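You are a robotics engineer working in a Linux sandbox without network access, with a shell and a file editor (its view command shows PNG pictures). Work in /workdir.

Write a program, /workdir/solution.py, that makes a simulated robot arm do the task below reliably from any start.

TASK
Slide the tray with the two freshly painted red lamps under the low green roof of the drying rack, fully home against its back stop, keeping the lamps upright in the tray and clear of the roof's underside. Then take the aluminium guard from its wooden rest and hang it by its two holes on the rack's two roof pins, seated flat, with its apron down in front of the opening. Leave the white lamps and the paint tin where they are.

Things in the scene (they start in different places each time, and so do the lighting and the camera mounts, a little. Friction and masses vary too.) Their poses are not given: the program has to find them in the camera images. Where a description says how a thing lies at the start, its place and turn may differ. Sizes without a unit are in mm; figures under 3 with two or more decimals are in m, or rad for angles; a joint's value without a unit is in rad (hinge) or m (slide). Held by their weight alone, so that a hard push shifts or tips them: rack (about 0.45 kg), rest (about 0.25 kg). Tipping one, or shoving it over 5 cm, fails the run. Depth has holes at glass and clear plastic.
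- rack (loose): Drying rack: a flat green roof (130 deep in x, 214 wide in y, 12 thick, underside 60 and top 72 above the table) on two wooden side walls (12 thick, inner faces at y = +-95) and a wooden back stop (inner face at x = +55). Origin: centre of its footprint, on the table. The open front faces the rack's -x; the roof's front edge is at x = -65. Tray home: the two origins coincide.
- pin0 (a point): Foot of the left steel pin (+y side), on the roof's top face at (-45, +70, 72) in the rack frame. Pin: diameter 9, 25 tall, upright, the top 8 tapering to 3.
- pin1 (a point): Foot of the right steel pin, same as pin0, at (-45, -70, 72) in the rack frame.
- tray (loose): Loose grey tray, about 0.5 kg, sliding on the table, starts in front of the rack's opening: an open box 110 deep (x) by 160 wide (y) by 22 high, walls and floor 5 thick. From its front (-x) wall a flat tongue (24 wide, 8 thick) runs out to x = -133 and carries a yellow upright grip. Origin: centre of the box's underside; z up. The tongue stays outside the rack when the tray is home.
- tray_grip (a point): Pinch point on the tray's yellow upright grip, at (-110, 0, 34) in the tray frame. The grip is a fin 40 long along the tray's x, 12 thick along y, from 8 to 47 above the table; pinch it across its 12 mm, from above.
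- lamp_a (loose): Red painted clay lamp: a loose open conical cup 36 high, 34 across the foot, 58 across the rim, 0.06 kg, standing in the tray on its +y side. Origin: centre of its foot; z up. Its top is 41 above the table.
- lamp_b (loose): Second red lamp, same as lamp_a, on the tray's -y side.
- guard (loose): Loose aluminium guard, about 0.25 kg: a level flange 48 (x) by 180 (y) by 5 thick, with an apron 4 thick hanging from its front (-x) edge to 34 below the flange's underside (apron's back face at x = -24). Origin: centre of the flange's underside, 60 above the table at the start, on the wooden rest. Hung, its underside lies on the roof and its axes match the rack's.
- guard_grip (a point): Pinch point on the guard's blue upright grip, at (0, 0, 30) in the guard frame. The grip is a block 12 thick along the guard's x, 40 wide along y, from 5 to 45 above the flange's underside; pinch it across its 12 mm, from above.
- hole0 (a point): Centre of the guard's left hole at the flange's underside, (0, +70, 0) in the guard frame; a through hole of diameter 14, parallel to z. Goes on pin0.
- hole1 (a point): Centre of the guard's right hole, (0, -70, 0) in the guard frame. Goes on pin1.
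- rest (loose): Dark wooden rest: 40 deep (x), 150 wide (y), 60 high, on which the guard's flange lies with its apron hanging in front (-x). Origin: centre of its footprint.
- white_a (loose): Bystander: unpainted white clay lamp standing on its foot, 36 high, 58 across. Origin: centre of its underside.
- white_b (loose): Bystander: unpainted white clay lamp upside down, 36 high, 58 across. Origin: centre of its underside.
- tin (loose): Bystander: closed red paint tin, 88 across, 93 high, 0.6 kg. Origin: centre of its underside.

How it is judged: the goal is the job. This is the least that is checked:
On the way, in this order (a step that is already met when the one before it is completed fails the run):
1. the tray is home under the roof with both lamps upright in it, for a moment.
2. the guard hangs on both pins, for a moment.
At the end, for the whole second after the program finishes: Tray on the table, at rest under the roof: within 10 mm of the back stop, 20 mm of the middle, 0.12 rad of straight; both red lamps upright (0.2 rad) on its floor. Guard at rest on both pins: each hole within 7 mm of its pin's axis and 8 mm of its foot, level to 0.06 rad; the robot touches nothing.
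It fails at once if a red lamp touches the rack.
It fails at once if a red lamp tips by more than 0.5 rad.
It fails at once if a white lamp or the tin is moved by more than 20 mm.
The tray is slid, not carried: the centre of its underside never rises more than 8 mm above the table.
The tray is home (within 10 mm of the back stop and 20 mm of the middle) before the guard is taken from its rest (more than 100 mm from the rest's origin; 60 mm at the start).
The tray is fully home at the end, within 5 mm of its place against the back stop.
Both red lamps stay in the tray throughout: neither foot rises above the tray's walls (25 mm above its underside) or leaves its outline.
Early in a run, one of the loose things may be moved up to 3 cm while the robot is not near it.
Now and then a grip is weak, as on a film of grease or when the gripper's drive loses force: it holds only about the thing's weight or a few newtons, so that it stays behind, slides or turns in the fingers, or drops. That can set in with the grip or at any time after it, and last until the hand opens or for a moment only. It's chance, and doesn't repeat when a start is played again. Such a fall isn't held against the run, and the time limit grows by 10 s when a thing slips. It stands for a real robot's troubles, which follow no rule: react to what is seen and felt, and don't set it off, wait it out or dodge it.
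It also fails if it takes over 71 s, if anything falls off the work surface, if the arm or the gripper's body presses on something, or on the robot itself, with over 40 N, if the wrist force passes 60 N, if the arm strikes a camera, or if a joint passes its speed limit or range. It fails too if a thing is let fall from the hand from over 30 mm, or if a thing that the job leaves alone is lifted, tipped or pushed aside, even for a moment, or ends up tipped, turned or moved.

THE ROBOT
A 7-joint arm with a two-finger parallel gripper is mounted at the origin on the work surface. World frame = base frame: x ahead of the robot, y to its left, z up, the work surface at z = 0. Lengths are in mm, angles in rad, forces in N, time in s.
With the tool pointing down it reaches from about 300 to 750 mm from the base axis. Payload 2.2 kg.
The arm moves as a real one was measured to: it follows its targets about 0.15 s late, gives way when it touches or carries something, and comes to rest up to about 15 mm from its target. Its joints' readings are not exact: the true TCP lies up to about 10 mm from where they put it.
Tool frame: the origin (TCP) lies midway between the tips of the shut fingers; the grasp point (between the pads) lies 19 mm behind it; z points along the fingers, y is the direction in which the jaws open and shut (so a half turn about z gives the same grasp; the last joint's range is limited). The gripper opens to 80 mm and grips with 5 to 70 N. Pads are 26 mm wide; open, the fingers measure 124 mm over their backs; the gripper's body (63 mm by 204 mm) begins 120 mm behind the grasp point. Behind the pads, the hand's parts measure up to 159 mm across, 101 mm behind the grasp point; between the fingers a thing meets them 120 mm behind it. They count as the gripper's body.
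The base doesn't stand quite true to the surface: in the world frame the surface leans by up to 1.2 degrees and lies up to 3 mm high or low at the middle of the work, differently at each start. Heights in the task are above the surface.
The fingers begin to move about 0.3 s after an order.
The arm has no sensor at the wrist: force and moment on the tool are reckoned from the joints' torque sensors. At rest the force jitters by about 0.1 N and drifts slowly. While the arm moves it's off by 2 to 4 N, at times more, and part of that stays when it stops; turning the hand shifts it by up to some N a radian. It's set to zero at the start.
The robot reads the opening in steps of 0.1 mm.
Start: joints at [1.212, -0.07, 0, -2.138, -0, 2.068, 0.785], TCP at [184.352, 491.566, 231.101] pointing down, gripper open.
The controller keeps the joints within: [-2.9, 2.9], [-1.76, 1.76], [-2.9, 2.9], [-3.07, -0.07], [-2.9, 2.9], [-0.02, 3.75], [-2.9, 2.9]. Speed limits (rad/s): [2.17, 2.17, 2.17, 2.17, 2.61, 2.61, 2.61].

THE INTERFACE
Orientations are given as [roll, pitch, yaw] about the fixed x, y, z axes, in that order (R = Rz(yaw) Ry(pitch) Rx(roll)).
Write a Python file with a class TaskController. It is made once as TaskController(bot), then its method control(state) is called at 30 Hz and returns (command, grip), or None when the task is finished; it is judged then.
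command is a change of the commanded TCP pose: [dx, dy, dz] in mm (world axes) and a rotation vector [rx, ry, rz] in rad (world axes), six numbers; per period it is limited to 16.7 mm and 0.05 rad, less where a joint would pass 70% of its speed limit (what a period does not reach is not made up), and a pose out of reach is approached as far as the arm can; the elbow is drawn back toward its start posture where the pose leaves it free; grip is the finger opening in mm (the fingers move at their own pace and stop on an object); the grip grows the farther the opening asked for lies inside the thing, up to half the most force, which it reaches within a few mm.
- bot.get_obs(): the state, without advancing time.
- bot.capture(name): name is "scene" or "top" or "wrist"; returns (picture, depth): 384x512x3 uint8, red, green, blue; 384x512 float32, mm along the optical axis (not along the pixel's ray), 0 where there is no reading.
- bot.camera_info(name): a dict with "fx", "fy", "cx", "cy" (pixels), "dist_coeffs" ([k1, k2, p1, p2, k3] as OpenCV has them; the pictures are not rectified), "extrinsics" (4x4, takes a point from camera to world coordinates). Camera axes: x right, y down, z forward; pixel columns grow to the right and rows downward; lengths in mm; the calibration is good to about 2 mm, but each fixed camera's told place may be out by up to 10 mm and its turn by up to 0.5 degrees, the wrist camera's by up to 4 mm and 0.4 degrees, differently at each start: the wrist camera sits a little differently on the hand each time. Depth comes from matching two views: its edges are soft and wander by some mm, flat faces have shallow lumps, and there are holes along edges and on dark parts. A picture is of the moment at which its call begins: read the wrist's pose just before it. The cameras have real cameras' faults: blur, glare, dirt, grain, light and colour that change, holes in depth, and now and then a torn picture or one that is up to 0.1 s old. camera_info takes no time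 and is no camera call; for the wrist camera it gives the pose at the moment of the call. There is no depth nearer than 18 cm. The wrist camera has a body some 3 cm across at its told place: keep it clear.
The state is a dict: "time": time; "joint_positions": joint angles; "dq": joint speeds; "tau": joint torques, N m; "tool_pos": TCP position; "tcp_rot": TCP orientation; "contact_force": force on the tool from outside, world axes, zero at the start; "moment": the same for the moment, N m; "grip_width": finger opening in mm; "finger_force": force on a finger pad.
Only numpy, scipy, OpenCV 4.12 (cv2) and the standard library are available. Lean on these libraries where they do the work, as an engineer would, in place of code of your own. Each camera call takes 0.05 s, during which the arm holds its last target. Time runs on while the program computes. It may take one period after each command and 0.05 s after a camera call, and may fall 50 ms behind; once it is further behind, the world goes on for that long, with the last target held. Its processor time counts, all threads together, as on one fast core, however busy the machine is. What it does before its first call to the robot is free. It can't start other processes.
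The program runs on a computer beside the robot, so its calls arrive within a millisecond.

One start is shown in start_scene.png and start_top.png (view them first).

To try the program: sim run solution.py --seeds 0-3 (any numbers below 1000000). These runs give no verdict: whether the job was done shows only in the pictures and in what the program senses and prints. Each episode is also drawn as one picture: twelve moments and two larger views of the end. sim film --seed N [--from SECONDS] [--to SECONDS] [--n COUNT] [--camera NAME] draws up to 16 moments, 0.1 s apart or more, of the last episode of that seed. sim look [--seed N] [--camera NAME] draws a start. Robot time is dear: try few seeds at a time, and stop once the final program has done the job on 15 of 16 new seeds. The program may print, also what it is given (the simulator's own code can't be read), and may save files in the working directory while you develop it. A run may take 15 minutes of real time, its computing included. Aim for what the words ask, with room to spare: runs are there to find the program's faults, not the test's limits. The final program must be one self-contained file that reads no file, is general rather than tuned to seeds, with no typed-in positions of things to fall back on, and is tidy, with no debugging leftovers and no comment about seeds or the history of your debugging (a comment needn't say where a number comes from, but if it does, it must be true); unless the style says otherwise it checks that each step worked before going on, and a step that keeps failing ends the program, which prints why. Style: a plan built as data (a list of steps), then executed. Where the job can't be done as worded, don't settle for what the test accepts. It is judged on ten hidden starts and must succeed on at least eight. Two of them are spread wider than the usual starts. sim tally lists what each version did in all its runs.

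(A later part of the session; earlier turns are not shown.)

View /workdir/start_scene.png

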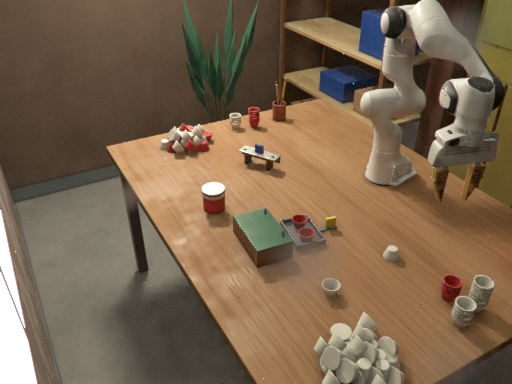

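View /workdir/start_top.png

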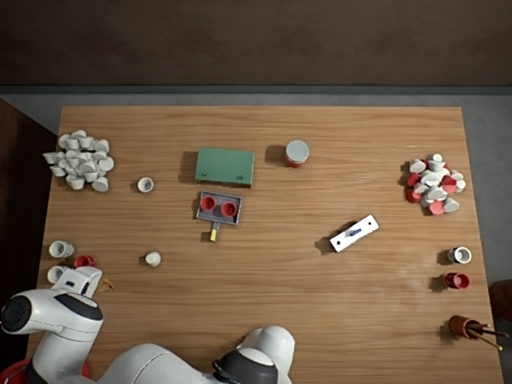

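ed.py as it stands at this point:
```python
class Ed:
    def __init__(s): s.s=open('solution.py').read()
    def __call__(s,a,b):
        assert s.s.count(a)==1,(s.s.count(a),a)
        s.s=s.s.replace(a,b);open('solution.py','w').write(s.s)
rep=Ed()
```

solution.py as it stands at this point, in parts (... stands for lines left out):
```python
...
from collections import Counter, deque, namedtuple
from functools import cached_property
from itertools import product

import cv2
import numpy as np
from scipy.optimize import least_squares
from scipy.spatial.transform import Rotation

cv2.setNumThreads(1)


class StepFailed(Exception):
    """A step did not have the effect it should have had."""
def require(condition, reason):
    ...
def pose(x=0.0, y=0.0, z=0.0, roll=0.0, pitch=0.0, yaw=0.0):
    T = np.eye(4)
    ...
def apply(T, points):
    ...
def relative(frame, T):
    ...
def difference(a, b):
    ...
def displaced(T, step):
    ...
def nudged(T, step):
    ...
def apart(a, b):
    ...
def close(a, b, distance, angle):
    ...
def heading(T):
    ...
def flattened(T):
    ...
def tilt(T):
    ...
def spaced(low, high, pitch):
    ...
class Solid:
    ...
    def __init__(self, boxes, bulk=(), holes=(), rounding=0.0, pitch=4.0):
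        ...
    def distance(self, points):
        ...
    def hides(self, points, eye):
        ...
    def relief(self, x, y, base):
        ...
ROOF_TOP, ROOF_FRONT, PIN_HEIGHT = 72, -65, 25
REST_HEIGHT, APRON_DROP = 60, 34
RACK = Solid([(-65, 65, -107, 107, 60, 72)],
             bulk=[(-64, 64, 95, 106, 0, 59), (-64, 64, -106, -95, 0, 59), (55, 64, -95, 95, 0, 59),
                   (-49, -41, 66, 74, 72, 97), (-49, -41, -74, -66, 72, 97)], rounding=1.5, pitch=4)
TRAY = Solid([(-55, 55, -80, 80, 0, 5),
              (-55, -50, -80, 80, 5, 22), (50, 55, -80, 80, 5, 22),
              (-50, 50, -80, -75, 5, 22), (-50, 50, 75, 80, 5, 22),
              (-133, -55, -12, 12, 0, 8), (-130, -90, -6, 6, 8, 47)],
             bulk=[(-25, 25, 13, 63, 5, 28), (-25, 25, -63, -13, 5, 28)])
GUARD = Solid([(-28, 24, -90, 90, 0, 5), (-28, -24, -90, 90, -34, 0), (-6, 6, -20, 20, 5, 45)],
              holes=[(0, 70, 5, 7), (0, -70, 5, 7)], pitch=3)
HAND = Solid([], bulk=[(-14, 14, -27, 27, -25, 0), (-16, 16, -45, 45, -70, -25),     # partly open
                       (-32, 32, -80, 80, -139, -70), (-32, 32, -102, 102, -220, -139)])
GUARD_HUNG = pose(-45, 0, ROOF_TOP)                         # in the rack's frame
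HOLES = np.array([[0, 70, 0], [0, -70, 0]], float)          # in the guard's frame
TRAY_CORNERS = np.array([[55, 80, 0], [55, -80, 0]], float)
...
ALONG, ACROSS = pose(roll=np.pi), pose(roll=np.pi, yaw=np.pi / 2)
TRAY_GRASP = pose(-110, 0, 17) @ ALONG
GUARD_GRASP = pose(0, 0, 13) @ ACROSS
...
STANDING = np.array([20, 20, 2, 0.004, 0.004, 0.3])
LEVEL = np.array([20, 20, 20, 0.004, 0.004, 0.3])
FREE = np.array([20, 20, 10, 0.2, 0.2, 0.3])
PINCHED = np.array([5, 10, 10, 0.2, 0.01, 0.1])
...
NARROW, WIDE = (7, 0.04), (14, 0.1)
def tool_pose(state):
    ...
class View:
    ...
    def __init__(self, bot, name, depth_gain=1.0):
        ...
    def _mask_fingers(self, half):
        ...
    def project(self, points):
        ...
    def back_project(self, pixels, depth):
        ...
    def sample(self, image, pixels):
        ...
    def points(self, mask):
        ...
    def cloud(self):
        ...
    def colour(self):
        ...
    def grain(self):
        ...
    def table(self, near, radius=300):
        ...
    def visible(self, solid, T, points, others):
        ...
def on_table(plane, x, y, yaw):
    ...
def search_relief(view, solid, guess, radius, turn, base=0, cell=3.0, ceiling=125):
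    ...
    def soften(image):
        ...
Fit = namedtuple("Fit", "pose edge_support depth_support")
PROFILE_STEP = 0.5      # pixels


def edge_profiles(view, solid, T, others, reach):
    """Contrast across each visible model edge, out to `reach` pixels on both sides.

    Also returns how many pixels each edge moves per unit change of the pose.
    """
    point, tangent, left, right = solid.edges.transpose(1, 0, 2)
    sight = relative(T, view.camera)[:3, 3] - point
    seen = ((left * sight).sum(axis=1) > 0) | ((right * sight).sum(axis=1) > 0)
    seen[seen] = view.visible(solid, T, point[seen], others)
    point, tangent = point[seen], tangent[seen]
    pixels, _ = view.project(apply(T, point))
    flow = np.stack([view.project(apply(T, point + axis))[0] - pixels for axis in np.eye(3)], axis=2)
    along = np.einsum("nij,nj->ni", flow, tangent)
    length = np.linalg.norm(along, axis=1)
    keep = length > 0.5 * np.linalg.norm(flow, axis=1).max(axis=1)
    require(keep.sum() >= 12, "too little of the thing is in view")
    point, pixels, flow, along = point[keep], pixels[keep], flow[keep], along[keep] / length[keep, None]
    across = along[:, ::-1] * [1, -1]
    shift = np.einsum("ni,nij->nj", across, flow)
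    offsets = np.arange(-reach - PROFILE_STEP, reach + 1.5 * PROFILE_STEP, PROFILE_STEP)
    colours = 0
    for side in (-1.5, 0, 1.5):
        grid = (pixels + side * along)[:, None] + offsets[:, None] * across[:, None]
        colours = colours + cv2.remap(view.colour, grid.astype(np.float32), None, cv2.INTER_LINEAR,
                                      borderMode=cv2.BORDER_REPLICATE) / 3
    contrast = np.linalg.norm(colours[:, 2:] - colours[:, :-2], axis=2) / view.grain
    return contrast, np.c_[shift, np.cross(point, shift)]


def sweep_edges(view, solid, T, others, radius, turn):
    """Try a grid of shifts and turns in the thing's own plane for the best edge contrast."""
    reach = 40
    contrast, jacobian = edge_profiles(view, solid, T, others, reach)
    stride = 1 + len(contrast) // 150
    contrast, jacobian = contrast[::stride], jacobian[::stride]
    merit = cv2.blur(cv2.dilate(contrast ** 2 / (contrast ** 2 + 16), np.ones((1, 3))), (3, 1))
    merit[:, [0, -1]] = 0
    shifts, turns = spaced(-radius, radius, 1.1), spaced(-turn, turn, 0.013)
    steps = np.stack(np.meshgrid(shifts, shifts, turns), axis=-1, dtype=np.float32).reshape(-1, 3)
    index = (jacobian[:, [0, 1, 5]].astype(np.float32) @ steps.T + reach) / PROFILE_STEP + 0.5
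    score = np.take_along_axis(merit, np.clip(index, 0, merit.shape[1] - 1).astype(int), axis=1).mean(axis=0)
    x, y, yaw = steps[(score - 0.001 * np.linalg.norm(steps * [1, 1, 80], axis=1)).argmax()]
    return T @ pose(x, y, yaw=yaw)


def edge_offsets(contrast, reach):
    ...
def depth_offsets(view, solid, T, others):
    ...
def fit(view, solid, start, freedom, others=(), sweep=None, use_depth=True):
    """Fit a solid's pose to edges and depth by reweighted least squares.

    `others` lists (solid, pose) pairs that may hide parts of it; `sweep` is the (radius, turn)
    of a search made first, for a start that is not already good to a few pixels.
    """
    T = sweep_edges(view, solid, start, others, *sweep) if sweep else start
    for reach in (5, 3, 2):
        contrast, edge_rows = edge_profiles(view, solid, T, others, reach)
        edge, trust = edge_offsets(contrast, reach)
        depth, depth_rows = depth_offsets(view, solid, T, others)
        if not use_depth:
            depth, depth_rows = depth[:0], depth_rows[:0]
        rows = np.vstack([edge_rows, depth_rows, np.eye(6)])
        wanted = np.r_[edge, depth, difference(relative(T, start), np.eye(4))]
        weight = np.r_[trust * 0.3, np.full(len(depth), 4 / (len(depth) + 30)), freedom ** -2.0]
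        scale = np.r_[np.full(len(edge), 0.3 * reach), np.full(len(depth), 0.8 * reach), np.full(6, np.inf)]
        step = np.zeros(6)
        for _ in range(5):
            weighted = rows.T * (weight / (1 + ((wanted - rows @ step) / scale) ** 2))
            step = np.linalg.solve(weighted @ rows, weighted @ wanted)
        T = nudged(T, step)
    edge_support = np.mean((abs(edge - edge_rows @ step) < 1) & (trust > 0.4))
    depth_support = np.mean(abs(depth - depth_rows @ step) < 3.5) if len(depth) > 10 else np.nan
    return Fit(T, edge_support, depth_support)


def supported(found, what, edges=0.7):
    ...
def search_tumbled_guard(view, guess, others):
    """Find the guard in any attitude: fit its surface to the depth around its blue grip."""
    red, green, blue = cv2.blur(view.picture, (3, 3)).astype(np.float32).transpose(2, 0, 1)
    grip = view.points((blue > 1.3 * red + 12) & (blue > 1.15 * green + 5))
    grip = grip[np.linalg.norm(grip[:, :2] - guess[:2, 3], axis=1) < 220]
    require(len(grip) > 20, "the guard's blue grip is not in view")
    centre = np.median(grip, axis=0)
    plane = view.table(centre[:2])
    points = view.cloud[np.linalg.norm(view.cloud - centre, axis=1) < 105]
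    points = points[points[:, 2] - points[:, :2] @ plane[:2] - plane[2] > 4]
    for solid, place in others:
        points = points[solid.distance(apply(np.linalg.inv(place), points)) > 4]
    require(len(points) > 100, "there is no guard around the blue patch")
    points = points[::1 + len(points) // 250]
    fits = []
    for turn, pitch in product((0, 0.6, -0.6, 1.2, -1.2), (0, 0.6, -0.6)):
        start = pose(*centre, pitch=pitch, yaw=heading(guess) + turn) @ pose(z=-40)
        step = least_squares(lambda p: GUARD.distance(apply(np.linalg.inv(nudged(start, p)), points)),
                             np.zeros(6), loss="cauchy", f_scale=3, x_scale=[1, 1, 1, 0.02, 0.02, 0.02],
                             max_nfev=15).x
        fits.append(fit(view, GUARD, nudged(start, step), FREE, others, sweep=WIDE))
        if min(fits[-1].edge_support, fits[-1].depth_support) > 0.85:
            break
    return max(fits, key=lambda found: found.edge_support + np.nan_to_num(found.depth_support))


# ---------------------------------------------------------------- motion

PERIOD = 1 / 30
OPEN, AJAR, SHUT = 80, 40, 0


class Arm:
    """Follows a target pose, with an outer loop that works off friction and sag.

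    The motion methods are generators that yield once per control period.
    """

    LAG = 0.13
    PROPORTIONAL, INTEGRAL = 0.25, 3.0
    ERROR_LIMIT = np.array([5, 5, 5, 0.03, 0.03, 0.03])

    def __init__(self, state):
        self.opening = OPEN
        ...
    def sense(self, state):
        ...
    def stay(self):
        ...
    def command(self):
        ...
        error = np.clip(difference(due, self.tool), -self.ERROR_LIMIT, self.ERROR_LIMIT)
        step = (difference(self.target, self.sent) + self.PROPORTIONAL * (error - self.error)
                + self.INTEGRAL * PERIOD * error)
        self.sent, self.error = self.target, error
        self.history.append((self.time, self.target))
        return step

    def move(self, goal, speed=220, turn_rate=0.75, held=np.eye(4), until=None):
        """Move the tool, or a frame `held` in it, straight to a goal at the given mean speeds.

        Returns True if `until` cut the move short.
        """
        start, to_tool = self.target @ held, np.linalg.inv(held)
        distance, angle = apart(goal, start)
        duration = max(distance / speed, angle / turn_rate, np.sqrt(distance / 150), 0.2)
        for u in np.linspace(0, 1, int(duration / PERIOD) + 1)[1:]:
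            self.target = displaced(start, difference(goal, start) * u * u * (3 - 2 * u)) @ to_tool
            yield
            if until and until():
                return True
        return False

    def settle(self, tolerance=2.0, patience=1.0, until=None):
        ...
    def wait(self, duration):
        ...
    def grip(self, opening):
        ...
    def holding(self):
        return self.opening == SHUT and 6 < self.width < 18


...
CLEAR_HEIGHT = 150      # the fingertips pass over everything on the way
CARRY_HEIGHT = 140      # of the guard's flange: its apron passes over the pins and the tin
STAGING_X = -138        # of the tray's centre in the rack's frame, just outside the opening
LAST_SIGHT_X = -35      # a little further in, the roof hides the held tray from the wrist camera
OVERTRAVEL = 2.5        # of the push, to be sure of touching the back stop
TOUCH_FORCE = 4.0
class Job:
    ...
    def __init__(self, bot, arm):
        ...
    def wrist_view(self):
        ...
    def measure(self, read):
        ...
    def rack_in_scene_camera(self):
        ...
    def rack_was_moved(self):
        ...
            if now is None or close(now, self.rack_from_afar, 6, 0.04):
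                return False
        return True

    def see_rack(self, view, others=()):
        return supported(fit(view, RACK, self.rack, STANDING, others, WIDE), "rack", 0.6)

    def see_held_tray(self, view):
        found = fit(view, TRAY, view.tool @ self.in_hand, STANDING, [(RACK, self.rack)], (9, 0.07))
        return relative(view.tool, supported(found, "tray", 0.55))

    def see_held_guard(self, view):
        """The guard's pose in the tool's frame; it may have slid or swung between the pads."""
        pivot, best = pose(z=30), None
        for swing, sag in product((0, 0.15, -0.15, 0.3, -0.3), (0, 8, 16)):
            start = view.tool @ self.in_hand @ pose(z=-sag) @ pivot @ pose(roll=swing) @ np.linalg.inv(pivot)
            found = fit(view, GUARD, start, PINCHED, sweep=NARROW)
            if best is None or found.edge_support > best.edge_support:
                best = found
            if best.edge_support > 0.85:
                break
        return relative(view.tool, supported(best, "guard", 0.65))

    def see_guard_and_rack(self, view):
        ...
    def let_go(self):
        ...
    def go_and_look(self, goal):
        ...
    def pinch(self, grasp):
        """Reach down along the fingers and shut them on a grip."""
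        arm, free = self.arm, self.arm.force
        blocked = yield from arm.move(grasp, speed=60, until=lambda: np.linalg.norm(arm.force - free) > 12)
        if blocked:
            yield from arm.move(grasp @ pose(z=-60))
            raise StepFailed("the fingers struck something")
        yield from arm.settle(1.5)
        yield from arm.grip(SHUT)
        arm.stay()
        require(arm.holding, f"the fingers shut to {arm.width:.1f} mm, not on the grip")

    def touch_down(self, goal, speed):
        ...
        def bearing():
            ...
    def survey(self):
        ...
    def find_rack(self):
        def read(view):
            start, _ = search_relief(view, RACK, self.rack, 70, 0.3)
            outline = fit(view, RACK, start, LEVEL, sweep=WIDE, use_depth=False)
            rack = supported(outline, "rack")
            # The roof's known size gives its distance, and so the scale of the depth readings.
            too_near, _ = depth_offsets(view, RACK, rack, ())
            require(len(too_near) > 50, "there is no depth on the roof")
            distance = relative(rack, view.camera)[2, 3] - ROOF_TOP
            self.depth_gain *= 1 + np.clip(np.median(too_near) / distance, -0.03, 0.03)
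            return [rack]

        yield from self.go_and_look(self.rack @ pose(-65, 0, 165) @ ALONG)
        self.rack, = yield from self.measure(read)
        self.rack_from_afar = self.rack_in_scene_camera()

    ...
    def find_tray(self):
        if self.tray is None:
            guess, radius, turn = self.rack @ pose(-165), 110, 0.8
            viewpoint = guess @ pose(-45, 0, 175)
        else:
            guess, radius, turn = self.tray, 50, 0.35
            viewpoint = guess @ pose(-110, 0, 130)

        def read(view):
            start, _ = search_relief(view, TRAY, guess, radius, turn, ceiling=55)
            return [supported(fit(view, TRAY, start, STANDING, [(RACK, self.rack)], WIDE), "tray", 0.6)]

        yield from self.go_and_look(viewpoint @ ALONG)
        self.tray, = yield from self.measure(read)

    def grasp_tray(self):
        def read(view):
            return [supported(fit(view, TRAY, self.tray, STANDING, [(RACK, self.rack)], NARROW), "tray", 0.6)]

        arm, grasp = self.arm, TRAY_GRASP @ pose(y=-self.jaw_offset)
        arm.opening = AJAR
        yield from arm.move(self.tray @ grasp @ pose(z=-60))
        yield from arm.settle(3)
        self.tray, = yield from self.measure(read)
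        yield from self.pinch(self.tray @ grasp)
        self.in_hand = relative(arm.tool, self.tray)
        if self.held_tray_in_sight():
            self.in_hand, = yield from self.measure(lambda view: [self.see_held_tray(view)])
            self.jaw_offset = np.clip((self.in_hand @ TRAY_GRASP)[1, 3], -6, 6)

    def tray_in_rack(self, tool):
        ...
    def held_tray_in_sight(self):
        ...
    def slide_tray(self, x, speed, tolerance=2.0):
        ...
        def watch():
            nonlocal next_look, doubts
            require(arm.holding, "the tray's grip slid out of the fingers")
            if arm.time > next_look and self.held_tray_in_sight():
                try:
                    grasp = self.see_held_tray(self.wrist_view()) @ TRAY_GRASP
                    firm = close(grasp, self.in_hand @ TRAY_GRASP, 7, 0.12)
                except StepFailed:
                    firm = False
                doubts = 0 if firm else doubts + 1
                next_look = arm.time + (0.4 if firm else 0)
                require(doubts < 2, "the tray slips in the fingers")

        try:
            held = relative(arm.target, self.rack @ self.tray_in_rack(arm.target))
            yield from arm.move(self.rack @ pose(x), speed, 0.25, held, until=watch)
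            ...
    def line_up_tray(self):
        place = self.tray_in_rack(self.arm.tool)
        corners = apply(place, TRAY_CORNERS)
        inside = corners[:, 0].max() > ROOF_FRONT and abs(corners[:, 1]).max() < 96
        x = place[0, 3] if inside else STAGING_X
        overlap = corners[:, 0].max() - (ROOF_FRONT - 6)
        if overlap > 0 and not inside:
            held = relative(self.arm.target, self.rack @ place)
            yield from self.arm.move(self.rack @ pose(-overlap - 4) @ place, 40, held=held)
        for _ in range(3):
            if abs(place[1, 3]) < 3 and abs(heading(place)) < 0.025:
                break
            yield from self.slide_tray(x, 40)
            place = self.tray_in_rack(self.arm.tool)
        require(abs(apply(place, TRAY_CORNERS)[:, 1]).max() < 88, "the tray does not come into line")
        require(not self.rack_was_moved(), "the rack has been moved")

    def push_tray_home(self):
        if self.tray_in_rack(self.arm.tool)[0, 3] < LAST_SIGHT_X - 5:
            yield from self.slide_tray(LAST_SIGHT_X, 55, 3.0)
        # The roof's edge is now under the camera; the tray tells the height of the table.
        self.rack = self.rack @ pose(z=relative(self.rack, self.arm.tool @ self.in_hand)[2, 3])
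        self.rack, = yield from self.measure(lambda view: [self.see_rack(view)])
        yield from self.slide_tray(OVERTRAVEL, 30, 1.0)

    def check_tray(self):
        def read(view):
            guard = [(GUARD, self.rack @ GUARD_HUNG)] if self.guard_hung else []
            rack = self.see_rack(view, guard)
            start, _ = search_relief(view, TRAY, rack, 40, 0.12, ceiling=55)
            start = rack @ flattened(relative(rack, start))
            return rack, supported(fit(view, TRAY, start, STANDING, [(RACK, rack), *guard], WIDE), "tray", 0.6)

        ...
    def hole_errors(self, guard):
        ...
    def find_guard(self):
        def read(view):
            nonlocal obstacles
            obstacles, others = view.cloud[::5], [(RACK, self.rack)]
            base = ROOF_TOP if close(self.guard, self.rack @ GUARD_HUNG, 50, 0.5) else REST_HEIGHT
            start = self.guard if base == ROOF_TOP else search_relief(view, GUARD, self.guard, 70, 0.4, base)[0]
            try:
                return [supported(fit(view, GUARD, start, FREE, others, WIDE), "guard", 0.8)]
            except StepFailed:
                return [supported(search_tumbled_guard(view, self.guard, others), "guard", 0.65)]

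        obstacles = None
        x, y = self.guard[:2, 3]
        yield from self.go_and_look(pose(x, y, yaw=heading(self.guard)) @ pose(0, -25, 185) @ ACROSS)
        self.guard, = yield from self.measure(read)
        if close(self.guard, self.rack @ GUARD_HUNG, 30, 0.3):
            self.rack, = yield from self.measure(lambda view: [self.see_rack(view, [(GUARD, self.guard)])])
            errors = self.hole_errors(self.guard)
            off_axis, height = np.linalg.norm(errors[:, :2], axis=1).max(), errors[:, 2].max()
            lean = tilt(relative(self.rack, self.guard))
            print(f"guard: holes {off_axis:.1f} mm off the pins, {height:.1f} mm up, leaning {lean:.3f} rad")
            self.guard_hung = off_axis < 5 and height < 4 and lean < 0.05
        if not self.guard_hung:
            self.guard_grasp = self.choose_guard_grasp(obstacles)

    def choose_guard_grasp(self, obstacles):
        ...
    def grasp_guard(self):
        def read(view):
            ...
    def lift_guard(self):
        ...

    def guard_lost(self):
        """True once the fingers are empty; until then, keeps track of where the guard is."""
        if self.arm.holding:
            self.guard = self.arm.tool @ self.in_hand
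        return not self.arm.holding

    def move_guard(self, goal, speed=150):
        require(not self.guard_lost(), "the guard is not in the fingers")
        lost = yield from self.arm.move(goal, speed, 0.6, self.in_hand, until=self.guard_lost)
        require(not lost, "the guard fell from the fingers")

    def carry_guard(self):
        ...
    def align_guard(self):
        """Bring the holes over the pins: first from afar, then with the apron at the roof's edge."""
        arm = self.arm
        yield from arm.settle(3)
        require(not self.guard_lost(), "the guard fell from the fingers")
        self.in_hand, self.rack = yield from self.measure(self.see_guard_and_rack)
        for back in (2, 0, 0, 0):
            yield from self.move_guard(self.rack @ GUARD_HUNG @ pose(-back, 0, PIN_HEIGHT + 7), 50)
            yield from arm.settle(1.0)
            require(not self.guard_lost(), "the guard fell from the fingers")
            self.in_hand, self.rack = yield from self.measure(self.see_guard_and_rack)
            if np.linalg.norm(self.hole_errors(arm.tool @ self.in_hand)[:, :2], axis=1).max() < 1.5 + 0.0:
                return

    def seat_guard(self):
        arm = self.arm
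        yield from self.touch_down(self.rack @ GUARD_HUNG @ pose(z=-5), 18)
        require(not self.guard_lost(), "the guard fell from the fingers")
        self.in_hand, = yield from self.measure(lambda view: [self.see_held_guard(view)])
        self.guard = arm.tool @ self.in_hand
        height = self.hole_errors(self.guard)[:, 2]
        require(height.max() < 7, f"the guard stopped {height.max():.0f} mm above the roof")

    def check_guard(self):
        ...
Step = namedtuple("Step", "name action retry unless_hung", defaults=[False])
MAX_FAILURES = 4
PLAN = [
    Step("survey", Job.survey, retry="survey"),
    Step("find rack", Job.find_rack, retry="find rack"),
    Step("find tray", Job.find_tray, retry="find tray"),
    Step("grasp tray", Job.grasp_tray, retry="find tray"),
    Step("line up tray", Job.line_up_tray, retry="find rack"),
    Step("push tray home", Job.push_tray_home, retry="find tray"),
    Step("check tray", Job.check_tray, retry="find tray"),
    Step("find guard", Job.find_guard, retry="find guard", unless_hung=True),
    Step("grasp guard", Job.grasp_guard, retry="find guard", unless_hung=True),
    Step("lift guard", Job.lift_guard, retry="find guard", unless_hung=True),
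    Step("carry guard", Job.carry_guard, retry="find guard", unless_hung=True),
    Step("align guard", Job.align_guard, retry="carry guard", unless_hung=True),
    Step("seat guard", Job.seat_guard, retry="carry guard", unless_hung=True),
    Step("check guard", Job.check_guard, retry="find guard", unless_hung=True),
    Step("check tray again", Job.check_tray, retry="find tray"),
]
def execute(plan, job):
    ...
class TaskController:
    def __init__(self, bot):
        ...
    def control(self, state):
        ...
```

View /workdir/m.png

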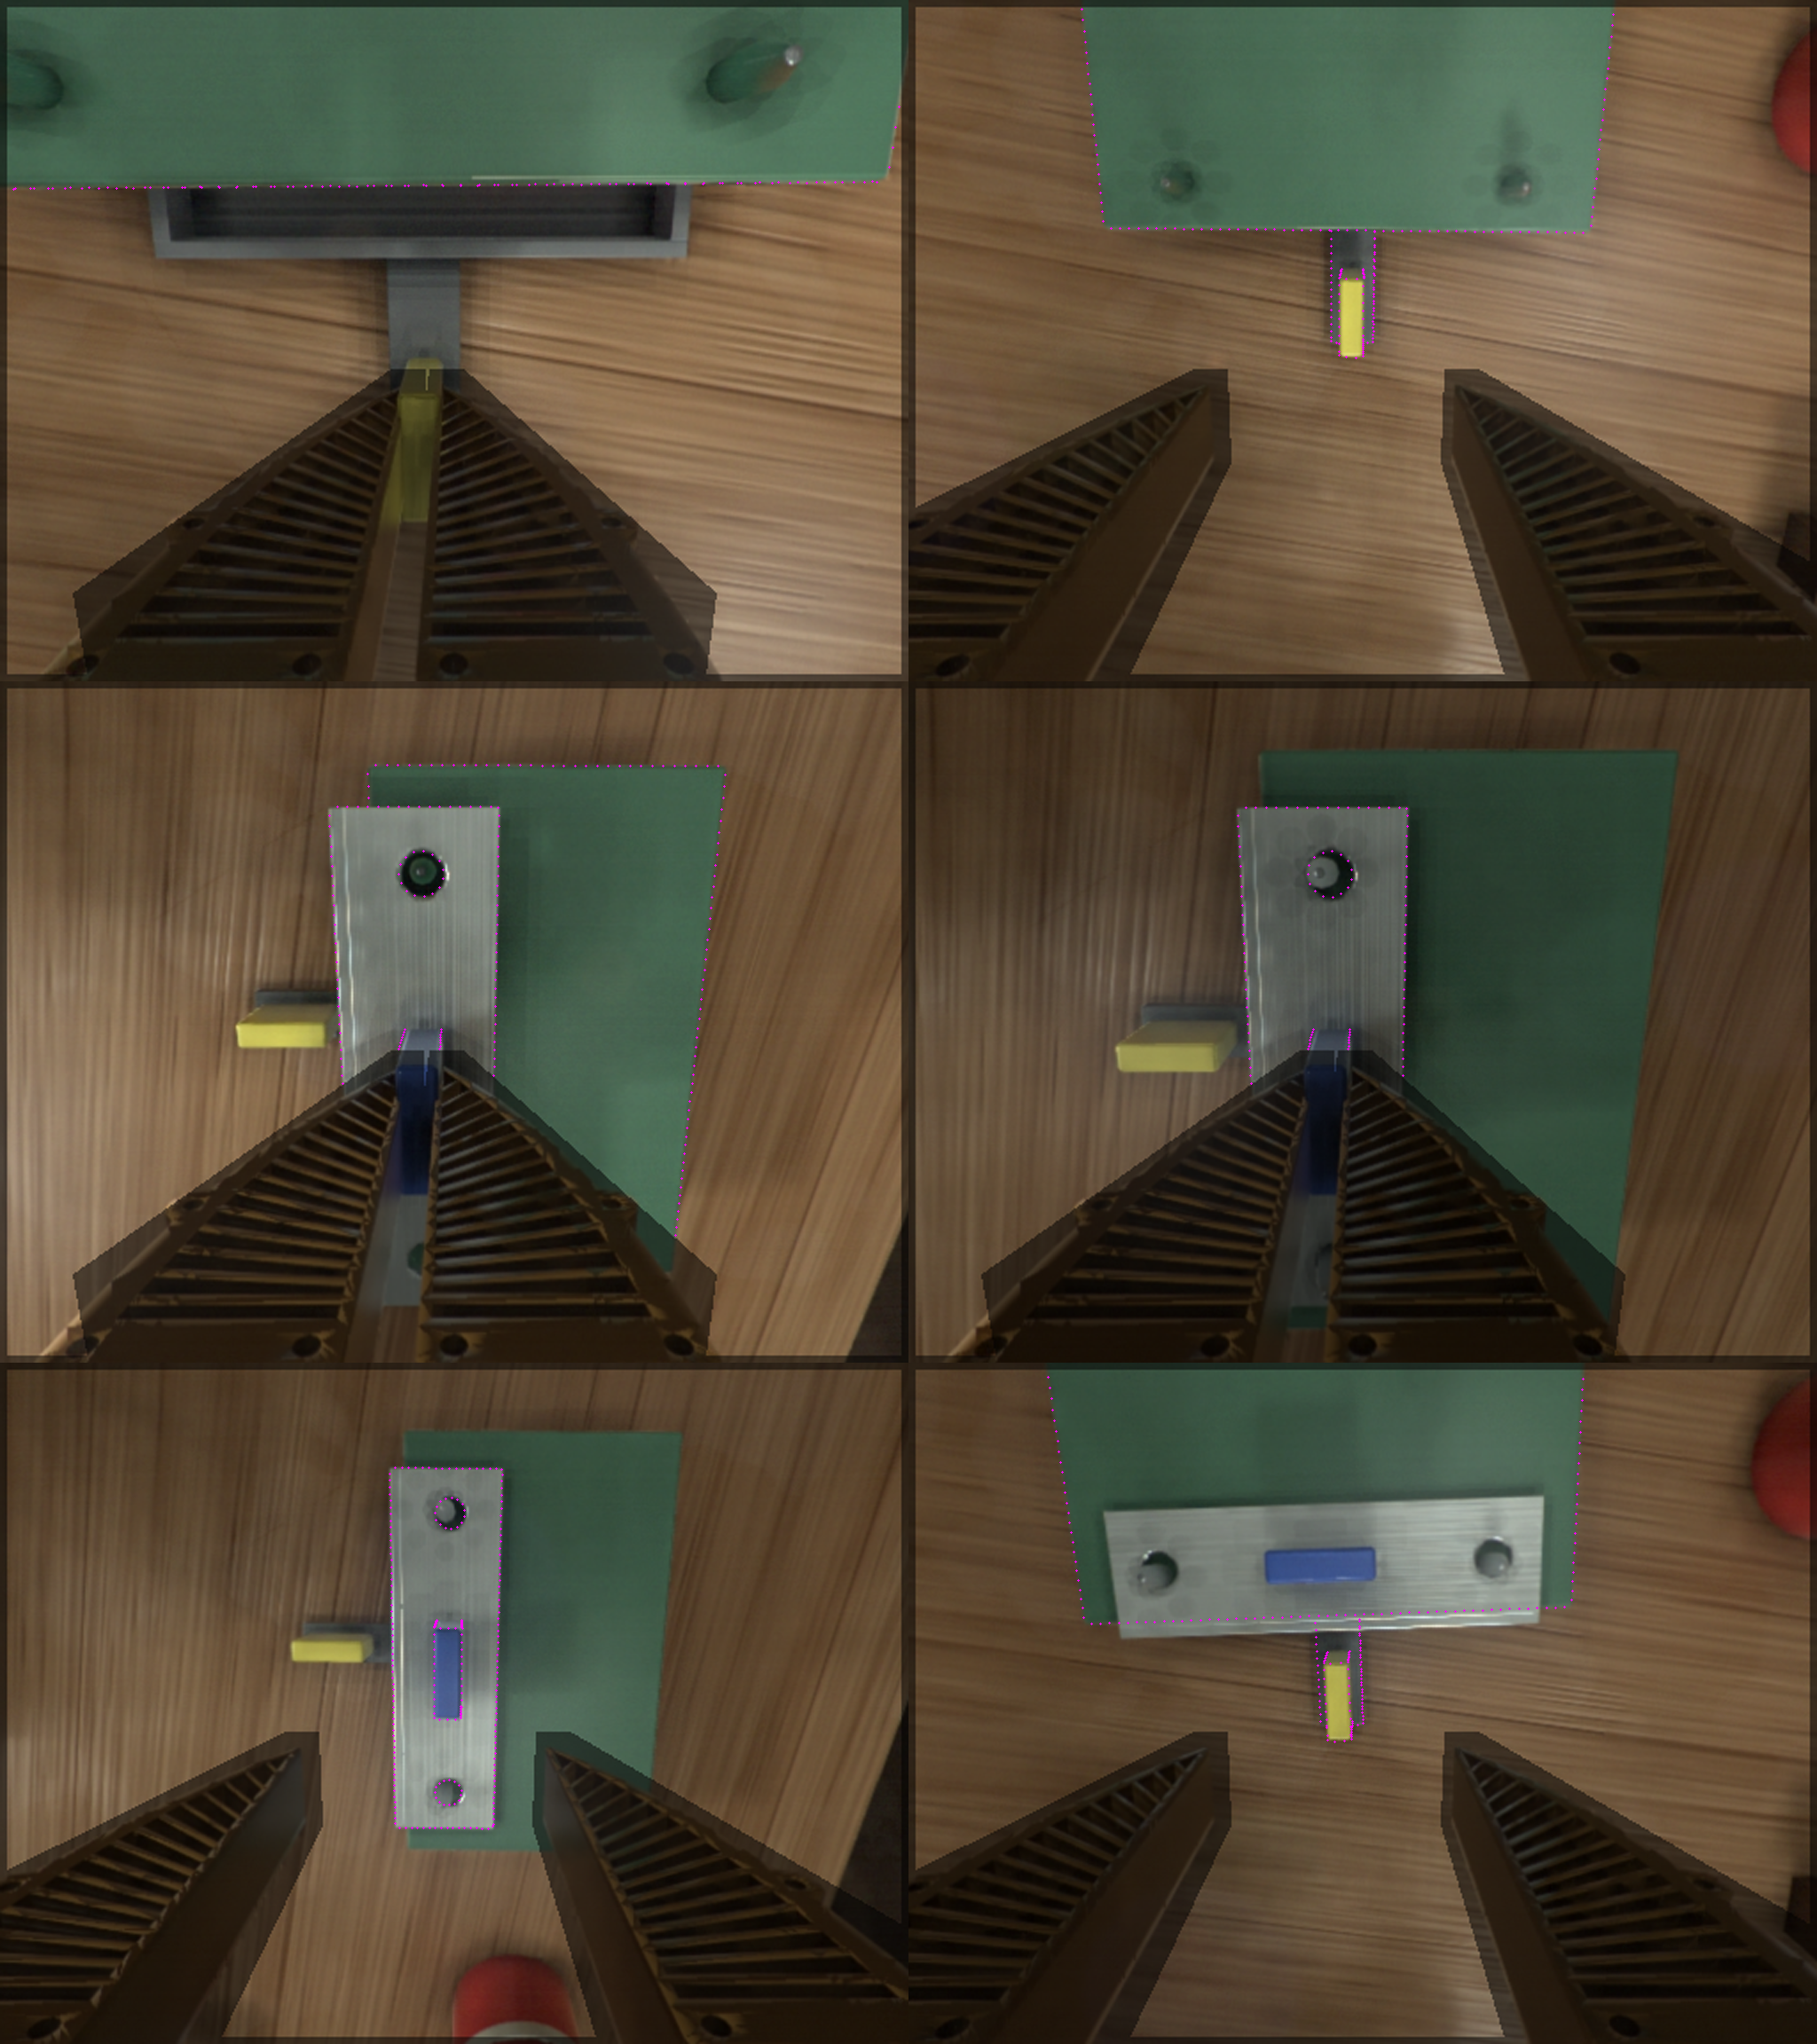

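```bash
cd /workdir; cat > id.py <<'E'
import pickle,numpy as np
from scipy.optimize import least_squares
np.set_printoptions(precision=3,suppress=True)
S,L=pickle.load(open('d/p1_702_126.pkl','rb'))
t=np.array([l[0]['time'] for l in L]);X=np.array([l[0]['tool_pos'] for l in L]);U=X[0]+np.cumsum([l[1][:3] for l in L],0)
class P:
    def __init__(s,p,x): s.w,s.z,s.d,s.f=p[:4];s.x=x;s.v=0;s.t=0;s.T=[-1];s.U=[x]
    def run(s,u,t1):
        s.T.append(s.t);s.U.append(u);n=max(1,round((t1-s.t)/.005));h=(t1-s.t)/n
        for u in np.interp(s.t+h*np.arange(n)-s.d,s.T[-12:],s.U[-12:]):
            v=s.v+h*(s.w**2*(u-s.x)-2*s.z*s.w*s.v);s.v=np.sign(v)*max(0,abs(v)-h*s.w**2*s.f);s.x+=h*s.v
        s.t=t1;return s.x
def res(p,a):
    m=P(p,X[0,a]);m.t=t[0];return np.array([m.run(U[i,a]+p[4],t[i+1]) for i in range(len(t)-1)])-X[1:,a]
ps=[]
for a in range(3):
    r=least_squares(res,[10,.6,.04,2,0],args=(a,),diff_step=1e-2,x_scale=[1,.1,.01,1,1]);print(a,r.x,r.fun.std());ps.append(r.x)
def sim(p,D,T,lag,kp,ki,ka,mj):
    m=P(p,0);u=0;pe=0;ref=0;H=[(0,0)];out=[];ps_=0;pa=0
    for i in range(int((T+1.2)*30)):
        s=min(1,(i+1)/30/T);r=D*(s**3*(10-15*s+6*s*s) if mj else s*s*(3-2*s))
        e=np.clip(np.interp(m.t-lag,*zip(*H))-m.x,-5,5);st=r-ref;a=(st-ps_)*900;ps_=st
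        u+=st+kp*(e-pe)+ki/30*e+ka*(a-pa);pa=a;pe=e;ref=r;H.append((m.t,r));out.append(m.run(u,m.t+1/30)-D)
    return np.array(out),int(T*30)
for cfg in [(.13,.25,3,0,0),(.13,.25,3,0,1),(.17,.25,3,0,1),(.13,.25,3,.008,1),(.15,.25,3,.008,1),(.17,.25,3,.008,1),(.15,.25,3,.014,1),(.15,0,3,.008,1),(.15,.1,2,.008,1)]:
    o=[]
    for p in ps:
        for D,T in((60,1),(35,.8),(300,1.6)):
            y,n=sim(p,D,T,*cfg);o+=[y.max(),abs(y[n+9:]).max()]
    print(cfg,np.round(o,1))
E
python3 id.py
```

```text
0 [13.607  0.3    0.13   1.519 -1.127] 4.163107517032298
1 [10.364  0.328  0.093  0.957 -0.282] 2.2670264614798743
2 [ 8.565  0.531 -0.02   1.693 -1.028] 1.9158303512378647
(0.13, 0.25, 3, 0, 0) [4.  3.4 1.6 1.6 8.3 5.6 2.  1.6 2.6 0.4 5.3 1.9 1.7 1.7 2.  1.9 3.3 1.6]
(0.13, 0.25, 3, 0, 1) [3.  2.6 4.4 0.9 7.1 5.1 3.6 0.8 6.3 2.  4.7 1.1 2.8 1.5 3.  1.9 2.5 0.4]
(0.17, 0.25, 3, 0, 1) [-0.1  0.2  1.8  1.  -0.4  0.4  0.   1.1  3.3  2.3 -0.1  3.5  0.   0.
  0.9  0.9 -0.3  3.4]
(0.13, 0.25, 3, 0.008, 1) [2.9 2.9 2.2 2.2 6.5 6.5 2.  2.  2.4 2.  4.4 2.9 2.5 2.5 2.4 2.4 3.8 3. ]
(0.15, 0.25, 3, 0.008, 1) [2.2 2.2 1.9 1.9 4.4 4.4 1.  1.  1.4 1.4 1.8 1.8 1.6 1.6 1.7 1.7 1.5 1.5]
(0.17, 0.25, 3, 0.008, 1) [ 1.6  1.6  1.7  1.7  2.6  2.6  0.4  0.4  0.7  0.7 -0.1  0.1  0.7  0.7
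  1.   1.  -0.5  0.5]
(0.15, 0.25, 3, 0.014, 1) [3.9 3.9 5.  4.9 7.1 7.1 3.3 2.9 4.  3.8 5.2 4.2 2.6 2.6 2.5 2.5 3.8 3.3]
(0.15, 0, 3, 0.008, 1) [2.9 2.9 2.6 2.6 5.4 5.4 1.6 1.6 1.8 1.8 2.1 2.  2.  2.  1.9 1.9 1.9 1.9]
(0.15, 0.1, 2, 0.008, 1) [2.1 2.1 1.7 1.7 5.1 5.1 1.1 1.1 1.2 1.2 2.1 2.1 1.2 1.2 1.2 1.2 1.2 1.2]
```

```bash
cd /workdir; python3 - <<'E'
from ed import rep
rep("from scipy.spatial","from scipy.signal.windows import tukey\nfrom scipy.spatial")
rep("LAG = 0.13","LAG = 0.17")
rep("speed=220, turn_rate=0.75,","speed=330, turn_rate=1.35,")
rep("at the given mean speeds.","at the given top speeds.")
rep("""        duration = max(distance / speed, angle / turn_rate, np.sqrt(distance / 150), 0.2)
        for u in np.linspace(0, 1, int(duration / PERIOD) + 1)[1:]:
            self.target = displaced(start, difference(goal, start) * u * u * (3 - 2 * u)) @ to_tool
""","""        swing = np.arctan2(goal[1, 3], goal[0, 3]) - np.arctan2(start[1, 3], start[0, 3])
        angle = max(angle, 0.9 * abs(difference(goal, start)[5] - swing))   # the last joint undoes the base's swing
        ramp = np.clip(np.sqrt(max(distance / 240, angle / 2.5)), 0.15, 0.6)
        duration = ramp + max(ramp, distance / speed, angle / turn_rate)
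        pace = tukey(int(duration / PERIOD) + 2, 2 * ramp / duration)[1:-1]
        for share in np.cumsum(pace) / pace.sum():
            self.target = displaced(start, difference(goal, start) * share) @ to_tool
""")
rep("speed=60, until","speed=100, until")
rep("6 < self.width < 18","3 < self.width < 18")
rep("self.slide_tray(x, 40)","self.slide_tray(x, 50)")
rep("(LAST_SIGHT_X, 55, 3.0)","(LAST_SIGHT_X, 80, 3.0)")
rep("(OVERTRAVEL, 30, 1.0)","(OVERTRAVEL, 35, 1.0)")
rep("speed, 0.25, held","speed, 0.35, held")
rep("def move_guard(self, goal, speed=150)","def move_guard(self, goal, speed=220)")
rep("speed, 0.6, self.in_hand","speed, 0.9, self.in_hand")
rep("pose(z=-5), 18)","pose(z=-5), 22)")
rep("PIN_HEIGHT + 7), 50)","PIN_HEIGHT + 7), 50)")
rep(""".max() < 1.5 + 0.0:
                return
""",""".max() < 2:
                return
        raise StepFailed("the holes do not come over the pins")
""")
rep("(0, 8, 16)):","(0, 8, 16, 24)):")
# sweep about the visible part
rep("    Also returns how many pixels each edge moves per unit change of the pose.","    Also returns how many pixels each edge moves per unit change of the pose, and the edges' middle.")
rep("np.c_[shift, np.cross(point, shift)]\n","np.c_[shift, np.cross(point, shift)], point.mean(axis=0)\n")
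rep("contrast, jacobian = edge_profiles","contrast, jacobian, middle = edge_profiles")
rep("contrast, edge_rows = edge_profiles","contrast, edge_rows, _ = edge_profiles")
rep("""    index = (jacobian[:, [0, 1, 5]].astype(np.float32) @ steps.T""","""    about_middle = np.array([[1, 0, middle[1]], [0, 1, -middle[0]], [0, 0, 1]])
    index = ((jacobian[:, [0, 1, 5]] @ about_middle).astype(np.float32) @ steps.T""")
rep("    return T @ pose(x, y, yaw=yaw)\n","    return T @ pose(middle[0] + x, middle[1] + y, yaw=yaw) @ pose(-middle[0], -middle[1])\n")
rep("""    def see_held_tray(self, view):
        found = fit(view, TRAY, view.tool @ self.in_hand, STANDING, [(RACK, self.rack)], (9, 0.07))
        return relative(view.tool, supported(found, "tray", 0.55))
""","""    def hung_guard(self):
        return [(GUARD, self.rack @ GUARD_HUNG)] if self.guard_hung else []

    def see_tray(self, view, start, sweep=WIDE):
        others = [(RACK, self.rack), *self.hung_guard()]
        return supported(fit(view, TRAY, start, STANDING, others, sweep), "tray", 0.6)

    def see_held_tray(self, view):
        return relative(view.tool, self.see_tray(view, view.tool @ self.in_hand, (9, 0.07)))
""")
rep("""            guess, radius, turn = self.tray, 50, 0.35
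""","""            guess, radius = self.tray, 50
            turn = 0.1 if relative(self.rack, guess)[0, 3] > ROOF_FRONT else 0.35
""")
rep("""            return [supported(fit(view, TRAY, start, STANDING, [(RACK, self.rack)], WIDE), "tray", 0.6)]
""","""            return [self.see_tray(view, start)]
""")
rep("""        def read(view):
            return [supported(fit(view, TRAY, self.tray, STANDING, [(RACK, self.rack)], NARROW), "tray", 0.6)]

""","")
rep("""        self.tray, = yield from self.measure(read)
        yield from self.pinch""","""        self.tray, = yield from self.measure(lambda view: [self.see_tray(view, self.tray, NARROW)])
        yield from self.pinch""")
rep("""            guard = [(GUARD, self.rack @ GUARD_HUNG)] if self.guard_hung else []
            rack = self.see_rack(view, guard)
            start, _ = search_relief(view, TRAY, rack, 40, 0.12, ceiling=55)
            start = rack @ flattened(relative(rack, start))
            return rack, supported(fit(view, TRAY, start, STANDING, [(RACK, rack), *guard], WIDE), "tray", 0.6)
""","""            self.rack = self.see_rack(view, self.hung_guard())
            start, _ = search_relief(view, TRAY, self.rack @ pose(-20), 35, 0.04, ceiling=55)
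            return self.rack, self.see_tray(view, start)
""")
rep("""        x, y = self.guard[:2, 3]
        yield from self.go_and_look(pose(x, y, yaw=heading(self.guard)) @ pose(0, -25, 185) @ ACROSS)
""","""        fell = self.guard[2, 3] > ROOF_TOP + PIN_HEIGHT     # last seen in the air, so look more widely
        yield from self.go_and_look(flattened(self.guard) @ pose(0, -25, 245 if fell else 180) @ ACROSS)
""")
E
cat solution.py tail.py > dev.py; rm d/r_*; sim run dev.py --seeds 2,4,9,11
```

```text
seed 2: ran (54.27 s, 0.48 s of it while the program computed)
  peaks (forces smoothed over 0.04 s; joint_speed as a share of its limit): {'wrist_N': 4.47, 'joint_speed': 0.62}
  printed:
    tray: 0.5 mm from the back stop, -4.4 mm aside, turned -0.000 rad
    20.2 s: 'check tray' failed: the tray is not fully home
    tray: 0.9 mm from the back stop, -1.0 mm aside, turned -0.006 rad
    guard: holes 1.4 mm off the pins, -0.0 mm up, leaning 0.002 rad
    tray: 0.9 mm from the back stop, -1.3 mm aside, turned -0.007 rad
    52.9 s: the tray is home and the guard hangs on its pins
    d/r_706_91.pkl gain 1.0041 jaw 2.2 survey@0.0 find rack@0.2 find tray@3.8 grasp tray@6.2 line up tray@10.7 push tray home@12.8 check tray@17.1 find tray@20.2 grasp tray@21.4 line up tray@25.7 push tray home@25.7 check tray@27.4 find guard@30.4 grasp guard@33.3 lift guard@38.1 carry guard@39.2 align guard@42.5 seat guard@45.2 check guard@47.2 check tray again@50.2
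seed 4: ran (43.24 s, 0.53 s of it while the program computed)
  peaks (forces smoothed over 0.04 s; joint_speed as a share of its limit): {'wrist_N': 4.05, 'joint_speed': 0.64}
  printed:
    tray: 0.3 mm from the back stop, -3.5 mm aside, turned 0.000 rad
    guard: holes 1.7 mm off the pins, 0.6 mm up, leaning 0.007 rad
    tray: 0.4 mm from the back stop, -3.7 mm aside, turned -0.002 rad
    41.8 s: the tray is home and the guard hangs on its pins
    d/r_699_13.pkl gain 1.0056 jaw 1.6 survey@0.0 find rack@0.2 find tray@4.0 grasp tray@6.3 line up tray@10.8 push tray home@12.1 check tray@16.5 find guard@19.6 grasp guard@22.1 lift guard@26.2 carry guard@27.4 align guard@30.1 seat guard@34.2 check guard@36.2 check tray again@39.1
seed 9: ran (62.08 s, 0.47 s of it while the program computed)
  peaks (forces smoothed over 0.04 s; joint_speed as a share of its limit): {'wrist_N': 4.23, 'joint_speed': 0.61}
  printed:
    tray: 0.8 mm from the back stop, -4.4 mm aside, turned 0.001 rad
    19.6 s: 'check tray' failed: the tray is not fully home
    tray: 0.3 mm from the back stop, -0.7 mm aside, turned -0.002 rad
    38.2 s: 'lift guard' failed: the guard slips in the fingers
    guard: holes 2.3 mm off the pins, 0.5 mm up, leaning 0.004 rad
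    tray: 0.1 mm from the back stop, -0.6 mm aside, turned 0.001 rad
    60.7 s: the tray is home and the guard hangs on its pins
    d/r_694_100.pkl gain 1.0032 jaw 3.0 survey@0.0 find rack@0.2 find tray@3.8 grasp tray@6.1 line up tray@10.6 push tray home@12.3 check tray@16.6 find tray@19.6 grasp tray@20.8 line up tray@24.3 push tray home@24.3 check tray@25.9 find guard@29.0 grasp guard@31.4 lift guard@35.6 find guard@38.2 grasp guard@41.0 lift guard@45.1 carry guard@46.3 align guard@49.7 seat guard@53.1 check guard@55.0 check tray again@58.0
seed 11: ran (70.38 s, 0.47 s of it while the program computed)
  peaks (forces smoothed over 0.04 s; joint_speed as a share of its limit): {'wrist_N': 5.04, 'joint_speed': 0.61}
  printed:
    tray: 0.5 mm from the back stop, -5.0 mm aside, turned -0.001 rad
    20.0 s: 'check tray' failed: the tray is not fully home
    tray: 0.6 mm from the back stop, -3.6 mm aside, turned -0.004 rad
    guard: holes 2.4 mm off the pins, 0.2 mm up, leaning 0.005 rad
    tray: 0.6 mm from the back stop, -4.2 mm aside, turned -0.008 rad
    52.7 s: 'check tray again' failed: the tray is not fully home
    tray: 7.4 mm from the back stop, -0.2 mm aside, turned -0.005 rad
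    63.3 s: 'check tray' failed: the tray is not fully home
    d/r_667_83.pkl gain 1.0093 jaw 2.8 survey@0.0 find rack@0.2 find tray@3.7 grasp tray@6.1 line up tray@10.5 push tray home@12.4 check tray@16.9 find tray@20.0 grasp tray@21.2 line up tray@25.5 push tray home@26.2 check tray@27.3 find guard@30.4 grasp guard@33.0 lift guard@37.3 carry guard@38.5 align guard@41.7 seat guard@45.1 check guard@47.1 check tray again@50.1 find tray@52.7 grasp tray@53.6 line up tray@58.5 push tray home@58.5 check tray@60.2 find tray@63.3 grasp tray@64.5 line up tray@68.8 push tray home@68.8
seed 2 drawn, picture: /workdir/pics/film_12_2.png
seed 4 drawn, picture: /workdir/pics/film_12_4.png
seed 9 drawn, picture: /workdir/pics/film_12_9.png
seed 11 drawn, picture: /workdir/pics/film_12_11.png
4 run
```

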